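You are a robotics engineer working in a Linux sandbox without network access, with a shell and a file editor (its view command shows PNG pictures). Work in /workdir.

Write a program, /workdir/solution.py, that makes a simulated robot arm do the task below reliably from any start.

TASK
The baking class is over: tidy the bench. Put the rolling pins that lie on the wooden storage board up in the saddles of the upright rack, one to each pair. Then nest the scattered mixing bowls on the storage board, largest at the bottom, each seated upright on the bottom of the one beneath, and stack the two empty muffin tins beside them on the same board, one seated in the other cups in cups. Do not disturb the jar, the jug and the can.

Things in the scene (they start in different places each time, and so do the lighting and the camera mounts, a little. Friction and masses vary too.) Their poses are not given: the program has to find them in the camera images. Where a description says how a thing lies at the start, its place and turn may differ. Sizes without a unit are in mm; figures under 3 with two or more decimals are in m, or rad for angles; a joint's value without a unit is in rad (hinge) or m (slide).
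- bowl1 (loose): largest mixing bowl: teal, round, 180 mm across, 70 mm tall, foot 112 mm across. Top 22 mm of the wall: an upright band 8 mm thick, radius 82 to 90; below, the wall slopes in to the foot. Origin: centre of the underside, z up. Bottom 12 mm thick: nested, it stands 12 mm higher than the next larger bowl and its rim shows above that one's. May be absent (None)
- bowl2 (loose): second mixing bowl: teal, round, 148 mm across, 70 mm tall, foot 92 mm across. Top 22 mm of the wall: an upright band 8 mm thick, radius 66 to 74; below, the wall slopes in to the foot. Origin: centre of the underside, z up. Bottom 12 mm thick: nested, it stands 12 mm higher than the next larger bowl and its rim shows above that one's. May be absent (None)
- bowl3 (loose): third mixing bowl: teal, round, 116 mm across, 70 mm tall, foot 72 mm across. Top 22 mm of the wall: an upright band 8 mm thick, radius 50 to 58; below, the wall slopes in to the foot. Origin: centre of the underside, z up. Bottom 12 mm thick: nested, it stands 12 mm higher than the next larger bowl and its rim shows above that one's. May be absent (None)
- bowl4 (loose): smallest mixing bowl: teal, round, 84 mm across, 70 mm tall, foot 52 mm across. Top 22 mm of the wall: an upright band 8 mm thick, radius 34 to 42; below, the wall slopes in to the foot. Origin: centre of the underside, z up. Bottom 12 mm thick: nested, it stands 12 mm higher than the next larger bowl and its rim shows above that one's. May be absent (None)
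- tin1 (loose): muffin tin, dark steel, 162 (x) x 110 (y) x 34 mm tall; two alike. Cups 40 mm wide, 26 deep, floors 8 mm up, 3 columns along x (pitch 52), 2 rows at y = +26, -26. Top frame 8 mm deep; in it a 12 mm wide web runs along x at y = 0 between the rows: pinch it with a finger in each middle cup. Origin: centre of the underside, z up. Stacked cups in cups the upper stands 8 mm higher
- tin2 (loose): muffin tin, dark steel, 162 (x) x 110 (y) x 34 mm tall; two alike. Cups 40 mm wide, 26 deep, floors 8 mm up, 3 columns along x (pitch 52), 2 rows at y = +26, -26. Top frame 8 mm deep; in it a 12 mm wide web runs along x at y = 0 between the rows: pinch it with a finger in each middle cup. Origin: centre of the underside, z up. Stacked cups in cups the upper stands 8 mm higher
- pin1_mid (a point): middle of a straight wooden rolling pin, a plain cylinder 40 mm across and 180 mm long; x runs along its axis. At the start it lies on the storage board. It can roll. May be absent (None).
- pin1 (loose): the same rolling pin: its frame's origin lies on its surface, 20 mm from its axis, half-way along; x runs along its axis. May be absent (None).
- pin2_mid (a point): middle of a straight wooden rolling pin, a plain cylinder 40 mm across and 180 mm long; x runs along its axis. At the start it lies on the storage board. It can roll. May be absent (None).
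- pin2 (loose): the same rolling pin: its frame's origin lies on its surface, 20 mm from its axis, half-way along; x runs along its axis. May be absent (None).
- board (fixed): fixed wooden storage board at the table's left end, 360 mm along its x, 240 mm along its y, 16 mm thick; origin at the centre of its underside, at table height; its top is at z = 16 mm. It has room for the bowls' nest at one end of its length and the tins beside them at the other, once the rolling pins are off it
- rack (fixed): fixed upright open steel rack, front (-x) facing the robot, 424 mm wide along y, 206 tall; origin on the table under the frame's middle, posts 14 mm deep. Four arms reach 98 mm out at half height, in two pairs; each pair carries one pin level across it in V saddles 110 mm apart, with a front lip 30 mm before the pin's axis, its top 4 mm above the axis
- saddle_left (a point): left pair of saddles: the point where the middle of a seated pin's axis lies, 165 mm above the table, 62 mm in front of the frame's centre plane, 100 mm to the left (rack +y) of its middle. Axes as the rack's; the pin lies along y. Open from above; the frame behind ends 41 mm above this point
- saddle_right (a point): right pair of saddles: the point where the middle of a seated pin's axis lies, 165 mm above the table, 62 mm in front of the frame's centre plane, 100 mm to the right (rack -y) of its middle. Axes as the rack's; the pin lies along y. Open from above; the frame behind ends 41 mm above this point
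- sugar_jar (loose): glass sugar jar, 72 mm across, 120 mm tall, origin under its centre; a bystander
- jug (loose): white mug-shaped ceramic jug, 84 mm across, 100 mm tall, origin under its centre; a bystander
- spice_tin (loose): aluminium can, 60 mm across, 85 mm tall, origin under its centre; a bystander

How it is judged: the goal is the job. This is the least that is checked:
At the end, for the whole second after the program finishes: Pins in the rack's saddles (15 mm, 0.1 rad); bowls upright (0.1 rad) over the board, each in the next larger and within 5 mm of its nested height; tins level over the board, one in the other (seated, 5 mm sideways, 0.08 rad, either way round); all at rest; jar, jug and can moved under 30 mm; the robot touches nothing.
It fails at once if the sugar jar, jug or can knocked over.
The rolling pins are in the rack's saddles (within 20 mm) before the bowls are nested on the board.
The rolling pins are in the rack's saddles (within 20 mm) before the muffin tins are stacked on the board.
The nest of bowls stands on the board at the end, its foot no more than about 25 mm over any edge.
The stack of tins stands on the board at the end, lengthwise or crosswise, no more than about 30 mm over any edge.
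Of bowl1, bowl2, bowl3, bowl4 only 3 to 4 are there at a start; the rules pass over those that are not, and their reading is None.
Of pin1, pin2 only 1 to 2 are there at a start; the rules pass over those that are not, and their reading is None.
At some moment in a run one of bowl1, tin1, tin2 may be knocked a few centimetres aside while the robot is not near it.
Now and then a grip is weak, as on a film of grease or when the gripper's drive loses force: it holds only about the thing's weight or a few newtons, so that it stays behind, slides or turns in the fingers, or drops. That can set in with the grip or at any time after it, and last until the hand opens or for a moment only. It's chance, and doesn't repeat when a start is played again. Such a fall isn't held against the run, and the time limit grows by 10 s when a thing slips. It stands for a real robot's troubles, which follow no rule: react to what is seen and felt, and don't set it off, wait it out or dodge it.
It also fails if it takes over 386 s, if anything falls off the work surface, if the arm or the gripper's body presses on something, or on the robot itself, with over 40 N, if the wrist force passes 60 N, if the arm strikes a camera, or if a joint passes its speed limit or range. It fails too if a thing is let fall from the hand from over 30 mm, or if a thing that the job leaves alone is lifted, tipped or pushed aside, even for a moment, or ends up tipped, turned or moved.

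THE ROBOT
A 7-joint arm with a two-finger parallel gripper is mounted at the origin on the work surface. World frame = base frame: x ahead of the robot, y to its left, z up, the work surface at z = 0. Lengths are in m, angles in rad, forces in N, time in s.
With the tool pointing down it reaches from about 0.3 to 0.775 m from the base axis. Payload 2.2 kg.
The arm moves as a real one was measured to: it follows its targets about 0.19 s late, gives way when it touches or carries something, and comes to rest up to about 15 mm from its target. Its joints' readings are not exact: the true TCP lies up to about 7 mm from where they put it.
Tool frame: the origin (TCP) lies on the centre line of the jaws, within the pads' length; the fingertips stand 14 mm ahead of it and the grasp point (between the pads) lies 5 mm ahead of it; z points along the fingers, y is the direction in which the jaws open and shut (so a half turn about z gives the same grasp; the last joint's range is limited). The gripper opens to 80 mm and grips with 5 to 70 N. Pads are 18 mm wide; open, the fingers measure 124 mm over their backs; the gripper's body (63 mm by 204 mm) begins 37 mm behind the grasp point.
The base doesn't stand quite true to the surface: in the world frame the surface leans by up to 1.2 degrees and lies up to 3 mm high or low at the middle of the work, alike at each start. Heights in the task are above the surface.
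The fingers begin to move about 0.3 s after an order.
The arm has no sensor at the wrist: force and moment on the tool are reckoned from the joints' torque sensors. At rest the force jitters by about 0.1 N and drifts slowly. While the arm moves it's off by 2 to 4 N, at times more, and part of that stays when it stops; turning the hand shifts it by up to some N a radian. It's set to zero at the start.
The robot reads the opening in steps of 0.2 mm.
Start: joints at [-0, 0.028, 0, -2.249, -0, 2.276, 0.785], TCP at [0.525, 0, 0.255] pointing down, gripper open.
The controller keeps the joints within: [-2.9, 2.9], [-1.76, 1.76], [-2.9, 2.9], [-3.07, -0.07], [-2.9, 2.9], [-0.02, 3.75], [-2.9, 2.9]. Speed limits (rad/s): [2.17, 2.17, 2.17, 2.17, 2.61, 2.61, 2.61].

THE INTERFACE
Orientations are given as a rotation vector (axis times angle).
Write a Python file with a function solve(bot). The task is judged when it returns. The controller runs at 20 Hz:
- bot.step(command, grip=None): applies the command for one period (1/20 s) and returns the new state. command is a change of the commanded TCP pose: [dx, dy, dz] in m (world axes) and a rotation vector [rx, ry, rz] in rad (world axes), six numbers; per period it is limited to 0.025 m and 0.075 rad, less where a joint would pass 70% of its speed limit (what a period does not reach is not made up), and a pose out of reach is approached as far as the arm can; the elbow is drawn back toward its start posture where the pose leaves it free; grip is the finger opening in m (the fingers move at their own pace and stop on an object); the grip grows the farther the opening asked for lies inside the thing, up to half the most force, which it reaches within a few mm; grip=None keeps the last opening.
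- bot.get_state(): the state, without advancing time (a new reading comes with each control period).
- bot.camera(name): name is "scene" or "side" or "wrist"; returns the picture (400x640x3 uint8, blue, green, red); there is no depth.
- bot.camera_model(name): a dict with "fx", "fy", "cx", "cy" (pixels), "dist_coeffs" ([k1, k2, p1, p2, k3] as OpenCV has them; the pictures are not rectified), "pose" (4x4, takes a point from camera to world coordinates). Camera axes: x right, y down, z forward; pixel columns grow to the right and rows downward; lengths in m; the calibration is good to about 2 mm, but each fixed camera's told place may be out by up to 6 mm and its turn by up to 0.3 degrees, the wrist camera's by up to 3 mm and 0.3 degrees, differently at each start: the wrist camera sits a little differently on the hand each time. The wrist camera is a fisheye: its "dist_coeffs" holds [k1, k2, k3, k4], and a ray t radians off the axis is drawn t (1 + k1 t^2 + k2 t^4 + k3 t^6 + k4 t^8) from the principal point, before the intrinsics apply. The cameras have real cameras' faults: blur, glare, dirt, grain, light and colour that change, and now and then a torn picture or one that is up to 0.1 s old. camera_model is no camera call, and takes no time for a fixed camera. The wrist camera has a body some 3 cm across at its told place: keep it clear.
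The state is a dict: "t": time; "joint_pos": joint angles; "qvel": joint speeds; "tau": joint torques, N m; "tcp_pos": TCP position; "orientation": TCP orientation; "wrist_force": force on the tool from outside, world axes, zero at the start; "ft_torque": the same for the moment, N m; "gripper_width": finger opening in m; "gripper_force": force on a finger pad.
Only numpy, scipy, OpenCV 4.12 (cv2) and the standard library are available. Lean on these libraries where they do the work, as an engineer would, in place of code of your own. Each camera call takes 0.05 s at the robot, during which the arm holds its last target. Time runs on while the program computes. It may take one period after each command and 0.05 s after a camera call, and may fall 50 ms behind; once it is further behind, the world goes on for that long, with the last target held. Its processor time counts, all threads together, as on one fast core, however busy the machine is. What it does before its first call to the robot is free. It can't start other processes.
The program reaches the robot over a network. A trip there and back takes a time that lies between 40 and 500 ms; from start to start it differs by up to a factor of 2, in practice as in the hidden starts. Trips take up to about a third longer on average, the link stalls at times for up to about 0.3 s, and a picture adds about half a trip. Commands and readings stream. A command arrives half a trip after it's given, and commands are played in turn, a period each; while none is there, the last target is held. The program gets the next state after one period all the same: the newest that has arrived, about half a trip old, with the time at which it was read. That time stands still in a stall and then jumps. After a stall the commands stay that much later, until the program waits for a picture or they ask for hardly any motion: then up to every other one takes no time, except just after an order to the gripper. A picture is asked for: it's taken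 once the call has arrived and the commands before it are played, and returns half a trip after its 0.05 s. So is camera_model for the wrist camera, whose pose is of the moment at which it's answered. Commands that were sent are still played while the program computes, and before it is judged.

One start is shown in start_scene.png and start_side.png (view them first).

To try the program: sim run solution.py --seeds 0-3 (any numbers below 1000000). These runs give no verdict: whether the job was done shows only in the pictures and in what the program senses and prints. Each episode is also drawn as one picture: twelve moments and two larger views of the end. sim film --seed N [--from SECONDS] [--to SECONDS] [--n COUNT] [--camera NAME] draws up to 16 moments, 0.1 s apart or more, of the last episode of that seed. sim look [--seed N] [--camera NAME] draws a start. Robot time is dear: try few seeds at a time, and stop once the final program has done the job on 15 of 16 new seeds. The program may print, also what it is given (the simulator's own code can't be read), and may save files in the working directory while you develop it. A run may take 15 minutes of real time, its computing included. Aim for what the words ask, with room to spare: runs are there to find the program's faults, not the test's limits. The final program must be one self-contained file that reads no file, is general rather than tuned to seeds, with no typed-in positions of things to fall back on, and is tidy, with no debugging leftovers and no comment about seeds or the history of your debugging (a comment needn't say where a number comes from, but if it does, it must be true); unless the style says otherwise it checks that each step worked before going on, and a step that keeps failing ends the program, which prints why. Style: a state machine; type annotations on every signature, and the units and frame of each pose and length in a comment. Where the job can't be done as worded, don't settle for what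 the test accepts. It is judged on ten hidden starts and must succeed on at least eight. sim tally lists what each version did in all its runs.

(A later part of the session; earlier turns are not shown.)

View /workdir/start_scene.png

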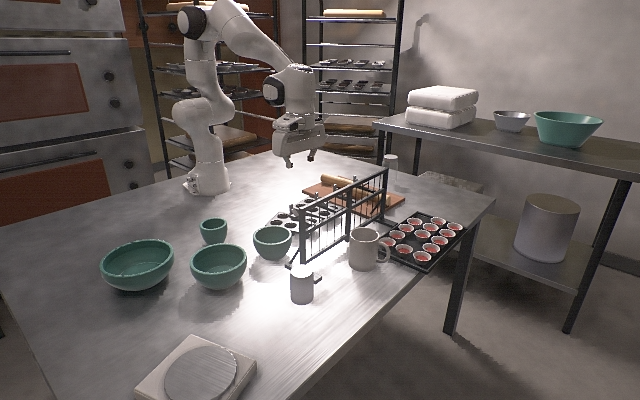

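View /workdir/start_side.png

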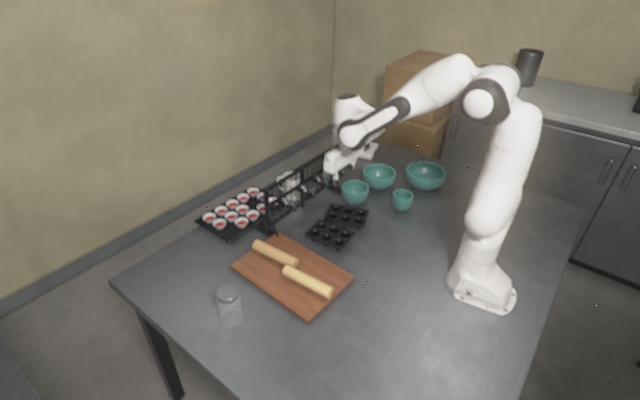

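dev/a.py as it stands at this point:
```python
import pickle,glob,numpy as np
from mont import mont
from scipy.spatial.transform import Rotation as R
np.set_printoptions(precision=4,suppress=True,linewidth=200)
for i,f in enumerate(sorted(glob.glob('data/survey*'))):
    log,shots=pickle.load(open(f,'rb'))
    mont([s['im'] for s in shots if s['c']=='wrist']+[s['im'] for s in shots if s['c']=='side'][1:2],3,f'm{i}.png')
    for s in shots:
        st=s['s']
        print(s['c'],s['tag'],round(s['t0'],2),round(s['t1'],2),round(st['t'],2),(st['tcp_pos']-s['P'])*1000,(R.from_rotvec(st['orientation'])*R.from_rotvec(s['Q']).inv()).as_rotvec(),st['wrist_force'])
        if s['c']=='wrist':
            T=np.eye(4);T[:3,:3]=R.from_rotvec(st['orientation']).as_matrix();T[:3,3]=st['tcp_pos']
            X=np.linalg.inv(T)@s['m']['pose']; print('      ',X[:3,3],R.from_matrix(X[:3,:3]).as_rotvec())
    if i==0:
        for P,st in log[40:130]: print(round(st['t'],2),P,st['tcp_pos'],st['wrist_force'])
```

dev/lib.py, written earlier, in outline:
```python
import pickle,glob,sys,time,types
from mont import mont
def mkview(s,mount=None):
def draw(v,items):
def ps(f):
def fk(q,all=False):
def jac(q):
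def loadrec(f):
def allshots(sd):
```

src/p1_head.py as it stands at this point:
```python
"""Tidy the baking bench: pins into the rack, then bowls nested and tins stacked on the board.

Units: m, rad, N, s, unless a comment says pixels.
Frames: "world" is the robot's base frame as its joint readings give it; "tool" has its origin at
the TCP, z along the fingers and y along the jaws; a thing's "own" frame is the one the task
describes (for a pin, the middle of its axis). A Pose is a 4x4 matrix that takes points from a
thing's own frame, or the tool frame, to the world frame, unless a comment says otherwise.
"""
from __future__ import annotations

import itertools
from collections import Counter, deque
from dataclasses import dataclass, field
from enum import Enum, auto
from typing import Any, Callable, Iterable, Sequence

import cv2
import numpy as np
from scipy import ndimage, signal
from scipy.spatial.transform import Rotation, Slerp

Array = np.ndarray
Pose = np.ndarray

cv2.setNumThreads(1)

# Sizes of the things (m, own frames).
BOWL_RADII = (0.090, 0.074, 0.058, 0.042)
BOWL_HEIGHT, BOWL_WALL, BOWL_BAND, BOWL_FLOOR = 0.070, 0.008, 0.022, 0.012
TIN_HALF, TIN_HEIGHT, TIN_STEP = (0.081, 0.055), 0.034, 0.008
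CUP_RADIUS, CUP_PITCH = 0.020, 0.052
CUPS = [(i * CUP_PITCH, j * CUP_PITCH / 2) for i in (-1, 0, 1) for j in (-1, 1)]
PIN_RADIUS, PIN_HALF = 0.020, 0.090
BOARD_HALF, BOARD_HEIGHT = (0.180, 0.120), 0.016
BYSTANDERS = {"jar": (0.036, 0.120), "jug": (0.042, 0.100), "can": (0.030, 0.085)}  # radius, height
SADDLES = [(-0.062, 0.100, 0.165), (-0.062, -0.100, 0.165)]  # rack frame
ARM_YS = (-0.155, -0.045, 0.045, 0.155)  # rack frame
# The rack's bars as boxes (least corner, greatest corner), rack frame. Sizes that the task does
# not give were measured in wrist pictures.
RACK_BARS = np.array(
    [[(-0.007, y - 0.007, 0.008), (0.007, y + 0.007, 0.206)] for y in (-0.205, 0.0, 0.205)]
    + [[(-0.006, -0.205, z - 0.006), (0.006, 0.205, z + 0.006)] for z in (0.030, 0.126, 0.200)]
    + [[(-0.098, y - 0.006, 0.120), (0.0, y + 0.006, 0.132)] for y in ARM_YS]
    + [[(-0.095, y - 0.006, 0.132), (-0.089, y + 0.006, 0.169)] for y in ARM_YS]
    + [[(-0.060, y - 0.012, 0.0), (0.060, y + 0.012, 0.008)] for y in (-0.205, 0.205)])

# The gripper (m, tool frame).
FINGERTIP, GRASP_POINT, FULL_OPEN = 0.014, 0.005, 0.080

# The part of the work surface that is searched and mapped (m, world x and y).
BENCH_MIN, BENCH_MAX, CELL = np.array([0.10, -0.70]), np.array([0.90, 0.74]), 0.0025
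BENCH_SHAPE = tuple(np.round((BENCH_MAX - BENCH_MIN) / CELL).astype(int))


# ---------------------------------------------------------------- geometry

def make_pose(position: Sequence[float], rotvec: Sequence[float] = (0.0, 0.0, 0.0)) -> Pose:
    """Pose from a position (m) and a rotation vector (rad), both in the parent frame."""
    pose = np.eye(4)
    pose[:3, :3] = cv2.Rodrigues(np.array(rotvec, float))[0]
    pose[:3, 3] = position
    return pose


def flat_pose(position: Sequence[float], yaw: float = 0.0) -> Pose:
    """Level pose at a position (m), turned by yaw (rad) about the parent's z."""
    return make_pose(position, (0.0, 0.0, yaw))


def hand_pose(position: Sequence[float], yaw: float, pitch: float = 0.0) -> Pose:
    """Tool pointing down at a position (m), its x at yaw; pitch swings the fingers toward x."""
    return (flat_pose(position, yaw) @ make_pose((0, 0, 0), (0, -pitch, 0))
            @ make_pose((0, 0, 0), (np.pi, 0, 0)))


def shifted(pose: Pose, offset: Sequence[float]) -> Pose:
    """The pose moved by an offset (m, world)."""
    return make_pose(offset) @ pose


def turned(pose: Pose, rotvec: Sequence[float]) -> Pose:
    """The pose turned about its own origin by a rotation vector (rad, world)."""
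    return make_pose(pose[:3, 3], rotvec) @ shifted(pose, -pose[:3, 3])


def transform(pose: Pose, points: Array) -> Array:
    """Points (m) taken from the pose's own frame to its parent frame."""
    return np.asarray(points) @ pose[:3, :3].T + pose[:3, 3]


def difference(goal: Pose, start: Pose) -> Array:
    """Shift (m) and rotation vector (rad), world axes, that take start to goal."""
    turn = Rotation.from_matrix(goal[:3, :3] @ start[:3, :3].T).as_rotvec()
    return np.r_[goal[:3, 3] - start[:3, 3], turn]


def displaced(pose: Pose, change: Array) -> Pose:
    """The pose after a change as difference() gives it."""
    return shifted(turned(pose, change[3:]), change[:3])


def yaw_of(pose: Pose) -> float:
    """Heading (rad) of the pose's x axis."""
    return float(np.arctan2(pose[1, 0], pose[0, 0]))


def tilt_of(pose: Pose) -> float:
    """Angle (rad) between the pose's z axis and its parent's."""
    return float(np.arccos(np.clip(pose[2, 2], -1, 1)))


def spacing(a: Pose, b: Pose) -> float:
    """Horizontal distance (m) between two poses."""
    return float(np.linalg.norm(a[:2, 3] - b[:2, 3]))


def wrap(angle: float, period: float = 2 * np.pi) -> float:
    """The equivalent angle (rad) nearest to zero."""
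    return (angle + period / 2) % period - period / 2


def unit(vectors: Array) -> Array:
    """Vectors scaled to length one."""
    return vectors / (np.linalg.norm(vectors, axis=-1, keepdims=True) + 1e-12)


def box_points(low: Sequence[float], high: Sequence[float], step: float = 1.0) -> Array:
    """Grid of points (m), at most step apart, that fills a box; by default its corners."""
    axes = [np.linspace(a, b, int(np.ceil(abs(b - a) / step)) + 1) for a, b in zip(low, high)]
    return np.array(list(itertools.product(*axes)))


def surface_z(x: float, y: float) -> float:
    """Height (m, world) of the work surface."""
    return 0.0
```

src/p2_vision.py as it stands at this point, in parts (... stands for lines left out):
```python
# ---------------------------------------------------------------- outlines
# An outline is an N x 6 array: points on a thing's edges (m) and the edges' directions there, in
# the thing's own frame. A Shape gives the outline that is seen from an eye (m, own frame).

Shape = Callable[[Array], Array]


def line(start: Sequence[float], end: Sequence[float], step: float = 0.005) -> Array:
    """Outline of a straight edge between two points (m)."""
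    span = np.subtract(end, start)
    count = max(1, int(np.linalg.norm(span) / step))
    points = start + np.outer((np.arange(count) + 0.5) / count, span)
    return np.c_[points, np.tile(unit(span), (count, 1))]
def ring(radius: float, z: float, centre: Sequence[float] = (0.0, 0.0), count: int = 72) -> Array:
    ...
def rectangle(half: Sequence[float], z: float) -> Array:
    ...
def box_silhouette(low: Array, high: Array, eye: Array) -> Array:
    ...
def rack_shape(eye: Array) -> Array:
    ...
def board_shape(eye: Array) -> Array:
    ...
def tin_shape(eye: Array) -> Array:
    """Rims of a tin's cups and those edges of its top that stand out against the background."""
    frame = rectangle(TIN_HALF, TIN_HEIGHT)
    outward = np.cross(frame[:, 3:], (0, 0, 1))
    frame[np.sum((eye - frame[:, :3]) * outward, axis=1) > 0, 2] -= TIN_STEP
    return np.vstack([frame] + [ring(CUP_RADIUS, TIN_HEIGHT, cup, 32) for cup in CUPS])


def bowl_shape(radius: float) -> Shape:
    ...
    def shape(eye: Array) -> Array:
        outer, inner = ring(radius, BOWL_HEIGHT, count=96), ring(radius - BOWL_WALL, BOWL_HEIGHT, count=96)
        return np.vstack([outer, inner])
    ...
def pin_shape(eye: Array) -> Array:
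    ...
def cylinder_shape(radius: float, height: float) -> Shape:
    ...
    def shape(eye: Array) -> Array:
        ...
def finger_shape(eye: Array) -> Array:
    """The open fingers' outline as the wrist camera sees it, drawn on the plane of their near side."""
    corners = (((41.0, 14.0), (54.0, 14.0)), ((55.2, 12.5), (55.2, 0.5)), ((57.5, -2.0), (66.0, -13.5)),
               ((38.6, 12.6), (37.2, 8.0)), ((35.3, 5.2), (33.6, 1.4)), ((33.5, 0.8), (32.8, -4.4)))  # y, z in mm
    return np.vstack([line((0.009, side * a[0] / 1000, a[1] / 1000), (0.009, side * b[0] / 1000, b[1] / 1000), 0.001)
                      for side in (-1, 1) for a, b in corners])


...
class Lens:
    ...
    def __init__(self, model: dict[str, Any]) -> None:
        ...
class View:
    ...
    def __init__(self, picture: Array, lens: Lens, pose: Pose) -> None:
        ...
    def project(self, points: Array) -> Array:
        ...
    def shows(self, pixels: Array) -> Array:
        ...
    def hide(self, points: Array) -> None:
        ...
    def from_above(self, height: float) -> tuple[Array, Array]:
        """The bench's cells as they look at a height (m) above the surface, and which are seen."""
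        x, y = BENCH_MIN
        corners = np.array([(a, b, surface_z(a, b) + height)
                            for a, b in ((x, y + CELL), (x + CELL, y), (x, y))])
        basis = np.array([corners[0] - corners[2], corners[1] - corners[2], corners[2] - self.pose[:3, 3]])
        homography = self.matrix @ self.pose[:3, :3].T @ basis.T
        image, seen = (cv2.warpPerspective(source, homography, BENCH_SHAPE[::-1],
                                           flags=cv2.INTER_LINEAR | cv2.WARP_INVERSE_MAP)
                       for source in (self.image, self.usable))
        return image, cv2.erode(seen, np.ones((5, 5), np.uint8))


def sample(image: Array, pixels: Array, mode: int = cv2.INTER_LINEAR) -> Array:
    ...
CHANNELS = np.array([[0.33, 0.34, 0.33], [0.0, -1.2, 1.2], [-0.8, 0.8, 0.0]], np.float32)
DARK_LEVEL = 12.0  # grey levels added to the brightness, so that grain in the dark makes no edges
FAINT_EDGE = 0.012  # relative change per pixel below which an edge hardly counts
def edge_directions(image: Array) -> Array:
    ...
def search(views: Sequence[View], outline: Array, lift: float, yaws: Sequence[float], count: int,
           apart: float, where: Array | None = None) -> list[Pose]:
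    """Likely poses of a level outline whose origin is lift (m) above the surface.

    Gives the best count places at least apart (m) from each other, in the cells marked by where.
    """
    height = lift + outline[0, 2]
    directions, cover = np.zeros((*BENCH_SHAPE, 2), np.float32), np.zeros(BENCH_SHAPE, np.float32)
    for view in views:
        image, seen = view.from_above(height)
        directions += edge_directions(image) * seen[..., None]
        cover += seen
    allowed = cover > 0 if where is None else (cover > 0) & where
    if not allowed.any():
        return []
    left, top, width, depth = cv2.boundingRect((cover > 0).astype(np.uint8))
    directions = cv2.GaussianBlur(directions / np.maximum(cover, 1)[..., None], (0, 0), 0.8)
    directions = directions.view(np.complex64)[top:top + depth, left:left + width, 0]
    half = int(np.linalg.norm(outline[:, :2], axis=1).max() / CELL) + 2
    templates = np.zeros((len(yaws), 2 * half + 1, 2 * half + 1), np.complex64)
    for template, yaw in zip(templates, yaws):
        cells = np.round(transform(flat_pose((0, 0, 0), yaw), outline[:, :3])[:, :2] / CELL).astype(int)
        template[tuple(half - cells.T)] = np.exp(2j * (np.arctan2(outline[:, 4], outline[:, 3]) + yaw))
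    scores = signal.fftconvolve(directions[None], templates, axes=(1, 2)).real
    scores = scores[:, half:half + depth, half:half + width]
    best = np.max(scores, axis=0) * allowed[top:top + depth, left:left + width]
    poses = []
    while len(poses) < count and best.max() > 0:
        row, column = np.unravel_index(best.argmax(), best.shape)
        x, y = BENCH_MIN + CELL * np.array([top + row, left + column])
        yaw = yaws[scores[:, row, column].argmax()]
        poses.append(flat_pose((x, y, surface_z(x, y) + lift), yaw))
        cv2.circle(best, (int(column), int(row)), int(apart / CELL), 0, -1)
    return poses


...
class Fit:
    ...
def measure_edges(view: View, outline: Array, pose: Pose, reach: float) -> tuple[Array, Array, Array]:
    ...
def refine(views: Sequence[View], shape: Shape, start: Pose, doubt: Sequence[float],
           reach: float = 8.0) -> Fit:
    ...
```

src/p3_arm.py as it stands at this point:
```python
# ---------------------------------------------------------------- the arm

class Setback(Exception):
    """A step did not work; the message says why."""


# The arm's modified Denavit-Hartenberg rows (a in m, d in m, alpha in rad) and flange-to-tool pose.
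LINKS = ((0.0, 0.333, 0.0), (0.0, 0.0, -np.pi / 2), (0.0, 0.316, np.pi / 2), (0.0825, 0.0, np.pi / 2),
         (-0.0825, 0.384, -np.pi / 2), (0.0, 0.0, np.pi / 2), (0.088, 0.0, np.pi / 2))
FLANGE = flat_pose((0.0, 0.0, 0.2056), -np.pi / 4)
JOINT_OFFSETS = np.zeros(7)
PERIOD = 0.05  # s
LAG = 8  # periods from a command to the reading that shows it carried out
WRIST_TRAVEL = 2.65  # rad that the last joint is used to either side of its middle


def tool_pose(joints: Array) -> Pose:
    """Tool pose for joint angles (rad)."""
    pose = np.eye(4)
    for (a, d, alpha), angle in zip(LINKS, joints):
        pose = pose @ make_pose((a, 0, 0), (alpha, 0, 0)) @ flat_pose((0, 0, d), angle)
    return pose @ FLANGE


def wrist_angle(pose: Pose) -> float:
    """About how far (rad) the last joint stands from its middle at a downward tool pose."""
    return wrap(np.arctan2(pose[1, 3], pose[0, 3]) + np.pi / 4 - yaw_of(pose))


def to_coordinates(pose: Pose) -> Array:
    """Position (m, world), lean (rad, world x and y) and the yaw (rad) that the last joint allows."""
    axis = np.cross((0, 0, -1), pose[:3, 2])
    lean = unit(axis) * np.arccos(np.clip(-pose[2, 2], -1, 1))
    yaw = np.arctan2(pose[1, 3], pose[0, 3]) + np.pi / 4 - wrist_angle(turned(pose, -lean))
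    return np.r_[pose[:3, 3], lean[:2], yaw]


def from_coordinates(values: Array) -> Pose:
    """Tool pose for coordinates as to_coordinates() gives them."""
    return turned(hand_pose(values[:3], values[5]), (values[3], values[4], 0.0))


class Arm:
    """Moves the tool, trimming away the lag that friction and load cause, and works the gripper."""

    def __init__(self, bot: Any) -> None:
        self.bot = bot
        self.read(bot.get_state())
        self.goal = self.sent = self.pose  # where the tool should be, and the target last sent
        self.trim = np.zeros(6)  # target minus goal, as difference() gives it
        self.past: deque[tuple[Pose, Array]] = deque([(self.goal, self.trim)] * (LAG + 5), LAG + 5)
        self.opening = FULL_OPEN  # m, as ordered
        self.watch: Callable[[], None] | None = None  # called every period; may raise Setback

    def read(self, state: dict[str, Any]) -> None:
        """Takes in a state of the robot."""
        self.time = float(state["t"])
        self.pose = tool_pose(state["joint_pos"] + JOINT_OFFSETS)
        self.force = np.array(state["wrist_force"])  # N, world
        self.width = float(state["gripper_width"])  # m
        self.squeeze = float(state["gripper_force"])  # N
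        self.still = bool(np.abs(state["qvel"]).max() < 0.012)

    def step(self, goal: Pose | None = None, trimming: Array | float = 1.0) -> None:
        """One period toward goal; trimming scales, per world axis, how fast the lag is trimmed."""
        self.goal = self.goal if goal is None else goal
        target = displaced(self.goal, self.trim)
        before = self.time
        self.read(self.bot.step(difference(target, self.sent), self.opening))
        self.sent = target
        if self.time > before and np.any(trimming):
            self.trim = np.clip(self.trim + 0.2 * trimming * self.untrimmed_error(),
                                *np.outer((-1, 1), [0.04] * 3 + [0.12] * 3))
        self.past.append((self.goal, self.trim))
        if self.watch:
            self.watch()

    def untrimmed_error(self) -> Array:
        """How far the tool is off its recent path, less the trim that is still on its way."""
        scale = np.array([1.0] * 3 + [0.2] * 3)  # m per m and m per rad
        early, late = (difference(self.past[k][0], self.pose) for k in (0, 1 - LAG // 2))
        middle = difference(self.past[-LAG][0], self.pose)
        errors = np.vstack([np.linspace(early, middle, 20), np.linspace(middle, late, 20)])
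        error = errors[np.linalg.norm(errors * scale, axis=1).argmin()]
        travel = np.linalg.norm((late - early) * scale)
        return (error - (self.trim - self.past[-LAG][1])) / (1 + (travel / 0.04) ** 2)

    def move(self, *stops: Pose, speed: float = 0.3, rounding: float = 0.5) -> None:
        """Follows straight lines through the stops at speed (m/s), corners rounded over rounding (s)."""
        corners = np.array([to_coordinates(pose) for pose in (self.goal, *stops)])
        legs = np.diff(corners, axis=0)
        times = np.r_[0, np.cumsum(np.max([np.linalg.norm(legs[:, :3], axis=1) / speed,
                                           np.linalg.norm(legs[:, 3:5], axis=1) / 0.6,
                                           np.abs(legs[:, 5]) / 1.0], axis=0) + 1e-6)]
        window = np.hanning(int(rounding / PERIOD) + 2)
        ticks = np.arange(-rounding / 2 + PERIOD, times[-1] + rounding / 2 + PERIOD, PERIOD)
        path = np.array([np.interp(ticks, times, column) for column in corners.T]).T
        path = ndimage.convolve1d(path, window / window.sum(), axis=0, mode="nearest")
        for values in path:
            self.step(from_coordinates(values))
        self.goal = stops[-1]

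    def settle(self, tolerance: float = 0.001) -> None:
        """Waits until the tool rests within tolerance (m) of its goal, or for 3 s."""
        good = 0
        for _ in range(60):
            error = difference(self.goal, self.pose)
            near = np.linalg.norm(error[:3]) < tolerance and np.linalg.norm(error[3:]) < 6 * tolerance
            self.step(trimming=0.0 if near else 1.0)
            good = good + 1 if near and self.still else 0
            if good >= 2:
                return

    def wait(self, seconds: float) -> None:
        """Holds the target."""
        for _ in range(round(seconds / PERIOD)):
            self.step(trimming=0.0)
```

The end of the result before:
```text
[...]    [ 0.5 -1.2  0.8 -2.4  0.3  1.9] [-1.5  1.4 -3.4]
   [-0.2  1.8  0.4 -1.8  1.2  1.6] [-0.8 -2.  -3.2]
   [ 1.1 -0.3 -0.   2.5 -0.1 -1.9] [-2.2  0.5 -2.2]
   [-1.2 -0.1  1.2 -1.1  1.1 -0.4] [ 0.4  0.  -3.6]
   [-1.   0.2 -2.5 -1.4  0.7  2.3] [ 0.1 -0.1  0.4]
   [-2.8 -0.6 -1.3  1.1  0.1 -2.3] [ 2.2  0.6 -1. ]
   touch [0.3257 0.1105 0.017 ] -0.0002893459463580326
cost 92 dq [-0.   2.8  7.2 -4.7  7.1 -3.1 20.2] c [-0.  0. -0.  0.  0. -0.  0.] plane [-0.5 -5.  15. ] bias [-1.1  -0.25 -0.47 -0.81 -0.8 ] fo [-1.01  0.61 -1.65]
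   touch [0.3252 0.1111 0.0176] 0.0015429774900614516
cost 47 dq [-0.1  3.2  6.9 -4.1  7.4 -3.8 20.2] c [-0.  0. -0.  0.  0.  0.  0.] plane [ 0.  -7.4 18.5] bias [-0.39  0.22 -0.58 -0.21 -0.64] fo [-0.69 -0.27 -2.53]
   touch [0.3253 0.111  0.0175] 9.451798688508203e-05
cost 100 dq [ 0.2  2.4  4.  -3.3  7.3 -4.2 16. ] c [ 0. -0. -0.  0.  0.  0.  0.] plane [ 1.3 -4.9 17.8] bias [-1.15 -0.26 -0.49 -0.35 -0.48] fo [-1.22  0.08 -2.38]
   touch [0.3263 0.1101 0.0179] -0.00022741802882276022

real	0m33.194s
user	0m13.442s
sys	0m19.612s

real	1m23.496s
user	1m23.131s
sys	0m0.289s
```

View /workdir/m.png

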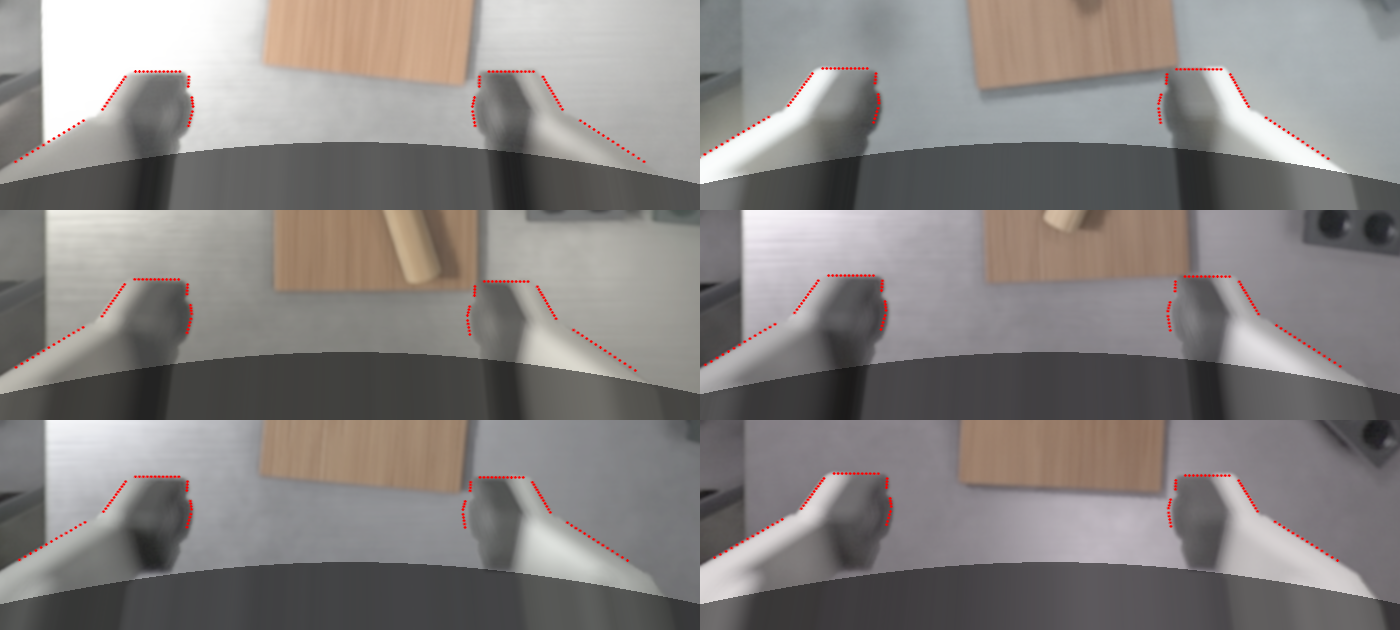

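```bash
cd /workdir; python3 - <<'E'
import re
s=open('src/p1_head.py').read()
a=s.index('def surface_z');s=s[:a]
s=s.replace('''Frames: "world" is the robot's base frame as its joint readings give it; "tool" has its origin at
the TCP, z along the fingers and y along the jaws; a thing's "own" frame is the one the task
describes (for a pin, the middle of its axis). A Pose is a 4x4 matrix that takes points from a
thing's own frame, or the tool frame, to the world frame, unless a comment says otherwise.''','''Frames: "bench" is the robot's base frame set true to the work surface, which is its z = 0; "tool"
has its origin at the TCP, z along the fingers and y along the jaws; a thing's "own" frame is the
one the task describes (for a pin, the middle of its axis). A Pose is a 4x4 matrix that takes points
from a thing's own frame, or the tool frame, to the bench frame, unless a comment says otherwise.''').replace('world','bench')
open('src/p1_head.py','w').write(s)
s=open('src/p2_vision.py').read()
s=s.replace('''        x, y = BENCH_MIN
        corners = np.array([(a, b, surface_z(a, b) + height)
                            for a, b in ((x, y + CELL), (x + CELL, y), (x, y))])
        basis = np.array([corners[0] - corners[2], corners[1] - corners[2], corners[2] - self.pose[:3, 3]])
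''','''        basis = np.array([(0, CELL, 0), (CELL, 0, 0), np.r_[BENCH_MIN, height] - self.pose[:3, 3]])
''').replace("surface_z(x, y) + lift","lift").replace('world','bench')
s=s.replace('''    corners = (((41.0, 14.0), (54.0, 14.0)), ((55.2, 12.5), (55.2, 0.5)), ((57.5, -2.0), (66.0, -13.5)),
               ((38.6, 12.6), (37.2, 8.0)), ((35.3, 5.2), (33.6, 1.4)), ((33.5, 0.8), (32.8, -4.4)))  # y, z in mm
    return np.vstack([line((0.009, side * a[0] / 1000, a[1] / 1000), (0.009, side * b[0] / 1000, b[1] / 1000), 0.001)
                      for side in (-1, 1) for a, b in corners])''','''    strokes = np.array([(41.0, 11.9, 54.0, 11.9), (55.2, 10.4, 55.2, -1.6), (57.5, -4.1, 66.0, -15.6),
                        (38.6, 10.5, 37.2, 5.9), (35.3, 3.1, 33.6, -0.7), (33.5, -1.3, 32.8, -6.5)]) / 1000
    return np.vstack([line((0.0081, side * y0, z0), (0.0081, side * y1, z1), 0.001)  # m, tool frame
                      for side in (-1, 1) for y0, z0, y1, z1 in strokes])''')
s=s.replace("[ring(CUP_RADIUS, TIN_HEIGHT, cup, 32) for cup in CUPS]","[ring(CUP_RADIUS - EDGE_BLEED, TIN_HEIGHT, cup, 32) for cup in CUPS]")
s=s.replace('''        outer, inner = ring(radius, BOWL_HEIGHT, count=96), ring(radius - BOWL_WALL, BOWL_HEIGHT, count=96)
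        return np.vstack([outer, inner])''','''        return np.vstack([ring(r - EDGE_BLEED, BOWL_HEIGHT, count=96) for r in (radius, radius - BOWL_WALL)])''')
s=s.replace("Shape = Callable[[Array], Array]\n","Shape = Callable[[Array], Array]\nEDGE_BLEED = 0.0005  # m by which round rims look smaller than they are\n")
open('src/p2_vision.py','w').write(s)
s=open('src/p3_arm.py').read()
s=s.replace("JOINT_OFFSETS = np.zeros(7)\n",'''# Calibration, from a bundle adjustment of wrist pictures: what each joint's reading lacks (rad),
# and the pose of the base in the bench frame.
JOINT_OFFSETS = np.array([0.0003, 0.0030, 0.0058, -0.0036, 0.0071, -0.0039, 0.0197])
BASE = make_pose((0.0, 0.0, -0.00355), (-0.0176, -0.0065, 0.0))
''').replace("    pose = np.eye(4)\n    for (a","    pose = BASE\n    for (a").replace('world','bench')
s=s.replace("self.bot.step(difference(target, self.sent), self.opening)","self.bot.step(command, self.opening)").replace("        before = self.time\n","        command = (difference(target, self.sent).reshape(2, 3) @ BASE[:3, :3]).ravel()  # base axes\n        before = self.time\n")
open('src/p3_arm.py','w').write(s)
E
cat >> dev/lib.py <<'E'
def calviews(sd):
    shots=allshots(sd);ws=[s for s in shots if s['c']=='wrist']
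    ff,_=fingerfit(ws[:4]);out={'wrist':[],'side':[],'scene':[]}
    for s in shots:
        v=mkview(s)
        if s['c']=='wrist': v.pose=tool_pose(s['s']['joint_pos']+JOINT_OFFSETS)@np.linalg.inv(ff.pose)@np.linalg.inv(v.tool)@v.pose
        else: v.pose=BASE@v.pose
        out[s['c']].append(v)
    return out
E
cat > dev/j.py <<'E'
from lib import *
print(transform(BASE,[[.5,0,.0003],[.7,.3,.0003-.0065*.2+.0176*.3]]))
ims=[];ch=[]
for sd in range(6):
    V=calviews(sd);w=V['wrist'];print('seed',sd)
    t=time.process_time()
    c=search([w[2]],rectangle((.007,.212),.206),0,np.arange(-.2,.2,.02),6,.006)
    D=(.01,.001,.002,.05)
    fs=sorted([refine([w[2],w[4]],rack_shape,p,D) for p in c],key=lambda f:-f.quality)
    for f in fs[:6]: print('  rack',ps(f))
    print(time.process_time()-t)
    r=fs[0].pose
    for k in ([1],[2],[3],[4],[5],[1,2,3]): print('     ',k,ps(refine([w[i] for i in k],rack_shape,r,D,5)))
    if sd in(2,4):
        for k in(4,5,1):ims.append(cv2.resize(draw(w[k],[(rack_shape,r)])[40:300,150:800],None,fx=1.45,fy=1.45))
    for v in (w[3],w[2],V['side'][0]):
        im,seen=v.from_above(.036);im=im[50:260,330:560]+8
        b,g,r_=cv2.split(im);h=(g-b)/(r_-b+1e-3);s=(r_-b)/(r_+b)
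        ch.append(cv2.applyColorMap((h.clip(0,1)*255*(s>.08)).astype(np.uint8),cv2.COLORMAP_JET))
mont(ims,2);mont(ch,6,'m0.png',1.3)
E
export OMP_NUM_THREADS=1 OPENBLAS_NUM_THREADS=1; python3 dev/j.py
```

View /workdir/m.png

View /workdir/m0.png

```text
[[ 0.5     0.     -0.    ]
 [ 0.7     0.3001 -0.    ]]
seed 0
  rack (713.8,49.9,-0.5) yaw 0.027 n(-0.001,-0.001) q 0.49 s 2.00
  rack (713.8,46.1,-0.5) yaw 0.028 n(-0.002,0.001) q 0.45 s 2.00
  rack (714.0,36.5,-0.6) yaw 0.028 n(-0.002,-0.000) q 0.40 s 1.99
  rack (714.5,26.8,-0.6) yaw 0.027 n(-0.001,0.000) q 0.40 s 1.99
  rack (715.0,21.5,-1.0) yaw 0.026 n(-0.002,0.001) q 0.36 s 1.99
  rack (708.5,51.6,-0.4) yaw 0.066 n(-0.001,-0.000) q 0.35 s 2.00
1.2344418090000002
      [1] (714.2,51.3,-0.3) yaw 0.024 n(-0.001,-0.000) q 0.51 s 0.55
      [2] (714.0,50.5,-0.7) yaw 0.026 n(-0.002,-0.001) q 0.55 s 1.00
      [3] (715.8,48.1,-0.5) yaw 0.033 n(-0.002,-0.001) q 0.49 s 0.38
      [4] (714.8,48.9,-0.8) yaw 0.023 n(-0.002,-0.001) q 0.45 s 1.00
      [5] (713.5,49.7,-1.2) yaw 0.030 n(-0.002,-0.000) q 0.43 s 0.94
      [1, 2, 3] (713.8,50.4,-0.3) yaw 0.026 n(-0.002,-0.001) q 0.51 s 1.93
seed 1
  rack (699.5,39.2,0.3) yaw 0.028 n(-0.000,0.000) q 0.38 s 1.99
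  rack (701.8,26.1,-0.8) yaw 0.042 n(0.000,-0.000) q 0.37 s 1.99
  rack (700.6,32.4,-0.2) yaw 0.034 n(0.000,-0.000) q 0.36 s 1.99
  rack (699.3,53.5,-0.3) yaw 0.026 n(-0.000,0.000) q 0.35 s 2.00
  rack (699.7,47.4,0.1) yaw 0.033 n(0.000,0.000) q 0.34 s 2.00
  rack (700.4,18.3,0.1) yaw 0.033 n(-0.000,-0.000) q 0.33 s 1.98
0.5849823140000003
      [1] (705.4,40.7,0.5) yaw -0.005 n(-0.001,0.000) q 0.54 s 0.60
      [2] (699.2,39.8,0.7) yaw 0.030 n(-0.000,0.001) q 0.42 s 1.00
      [3] (700.4,40.1,0.3) yaw 0.044 n(-0.000,0.000) q 0.36 s 0.43
      [4] (699.0,38.3,0.7) yaw 0.027 n(-0.001,0.001) q 0.38 s 0.99
      [5] (700.2,39.5,0.1) yaw 0.028 n(-0.001,0.000) q 0.32 s 0.94
      [1, 2, 3] (699.6,39.7,1.1) yaw 0.031 n(-0.000,0.001) q 0.40 s 2.00
seed 2
  rack (715.0,44.2,0.5) yaw 0.012 n(-0.001,-0.000) q 0.50 s 2.00
  rack (715.0,44.0,0.5) yaw 0.012 n(-0.001,-0.000) q 0.50 s 2.00
  rack (715.7,32.6,-0.2) yaw 0.013 n(-0.001,-0.000) q 0.39 s 1.99
  rack (716.1,25.5,-0.6) yaw 0.011 n(-0.001,-0.000) q 0.38 s 1.99
  rack (716.8,4.1,-1.1) yaw 0.016 n(-0.001,-0.001) q 0.35 s 1.98
  rack (716.0,11.8,-0.2) yaw 0.013 n(-0.001,0.000) q 0.34 s 1.98
0.5928726060000002
      [1] (715.7,45.5,0.7) yaw 0.015 n(-0.001,0.000) q 0.46 s 0.56
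      [2] (714.6,44.9,0.4) yaw 0.014 n(-0.002,0.000) q 0.53 s 1.00
      [3] (716.4,42.5,0.5) yaw 0.013 n(-0.001,-0.000) q 0.45 s 0.36
      [4] (715.4,43.6,0.4) yaw 0.012 n(-0.002,0.000) q 0.48 s 1.00
      [5] (714.4,46.6,0.6) yaw 0.018 n(-0.002,-0.001) q 0.48 s 0.94
      [1, 2, 3] (715.1,44.6,0.6) yaw 0.014 n(-0.002,0.000) q 0.48 s 1.92
seed 3
  rack (710.2,50.3,0.1) yaw 0.035 n(-0.001,-0.001) q 0.52 s 2.00
  rack (710.3,47.2,0.0) yaw 0.039 n(-0.001,0.001) q 0.47 s 2.00
  rack (709.4,49.0,0.5) yaw 0.041 n(-0.001,0.001) q 0.46 s 2.00
  rack (710.9,36.6,-0.2) yaw 0.037 n(-0.002,0.000) q 0.42 s 1.99
  rack (710.6,62.0,-0.8) yaw 0.036 n(-0.002,0.000) q 0.42 s 2.00
  rack (711.2,27.6,0.1) yaw 0.037 n(-0.001,0.000) q 0.42 s 1.99
0.621007359
      [1] (709.4,51.0,0.1) yaw 0.030 n(-0.002,-0.000) q 0.48 s 0.55
      [2] (709.8,51.1,0.1) yaw 0.038 n(-0.002,-0.001) q 0.56 s 1.00
      [3] (713.5,48.9,0.3) yaw 0.038 n(-0.001,-0.001) q 0.45 s 0.39
      [4] (710.9,49.3,-0.0) yaw 0.033 n(-0.002,-0.001) q 0.50 s 1.00
      [5] (709.9,51.9,0.2) yaw 0.037 n(-0.002,-0.000) q 0.49 s 0.94
      [1, 2, 3] (710.1,51.2,-0.2) yaw 0.035 n(-0.002,-0.001) q 0.49 s 1.94
seed 4
  rack (710.8,37.9,0.3) yaw -0.029 n(-0.001,-0.001) q 0.54 s 1.99
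  rack (710.9,36.9,0.3) yaw -0.030 n(-0.001,0.000) q 0.54 s 1.99
  rack (711.8,49.6,-0.7) yaw -0.030 n(-0.001,0.000) q 0.45 s 2.00
  rack (710.9,25.2,-0.3) yaw -0.030 n(-0.001,-0.001) q 0.45 s 1.99
  rack (710.9,18.9,-0.5) yaw -0.032 n(-0.001,-0.000) q 0.44 s 1.98
  rack (710.1,12.0,0.4) yaw -0.028 n(-0.001,-0.001) q 0.43 s 1.98
0.6465172500000005
      [1] (710.1,39.4,0.3) yaw -0.029 n(-0.001,-0.000) q 0.50 s 0.62
      [2] (710.6,38.1,0.2) yaw -0.028 n(-0.001,-0.001) q 0.59 s 1.00
      [3] (712.3,36.0,0.4) yaw -0.028 n(-0.001,-0.001) q 0.48 s 0.35
      [4] (711.3,36.8,0.1) yaw -0.031 n(-0.001,-0.001) q 0.51 s 0.99
      [5] (709.8,39.8,0.9) yaw -0.027 n(-0.001,-0.001) q 0.51 s 0.96
      [1, 2, 3] (710.5,39.0,0.7) yaw -0.029 n(-0.001,-0.001) q 0.52 s 1.96
seed 5
  rack (702.4,36.8,0.3) yaw -0.045 n(-0.001,-0.000) q 0.52 s 1.99
  rack (703.6,50.0,-0.8) yaw -0.043 n(-0.001,0.000) q 0.46 s 2.00
  rack (694.9,34.8,0.5) yaw 0.008 n(0.000,0.000) q 0.38 s 1.99
  rack (695.8,28.6,-0.2) yaw 0.012 n(0.000,-0.000) q 0.37 s 1.98
  rack (695.3,47.1,-0.0) yaw 0.006 n(-0.000,0.000) q 0.35 s 1.99
  rack (695.3,19.9,0.3) yaw 0.016 n(-0.000,0.000) q 0.34 s 1.98
0.6110824919999995
      [1] (703.2,38.3,0.3) yaw -0.048 n(-0.002,0.000) q 0.49 s 0.63
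      [2] (702.1,38.6,0.2) yaw -0.042 n(-0.002,-0.000) q 0.57 s 1.00
      [3] (704.7,35.1,0.2) yaw -0.041 n(-0.001,-0.000) q 0.55 s 0.36
      [4] (702.3,35.7,0.8) yaw -0.046 n(-0.002,0.001) q 0.50 s 0.99
      [5] (702.3,38.4,-0.3) yaw -0.041 n(-0.002,0.000) q 0.48 s 0.96
      [1, 2, 3] (702.5,38.0,0.3) yaw -0.043 n(-0.002,0.000) q 0.51 s 1.99
```

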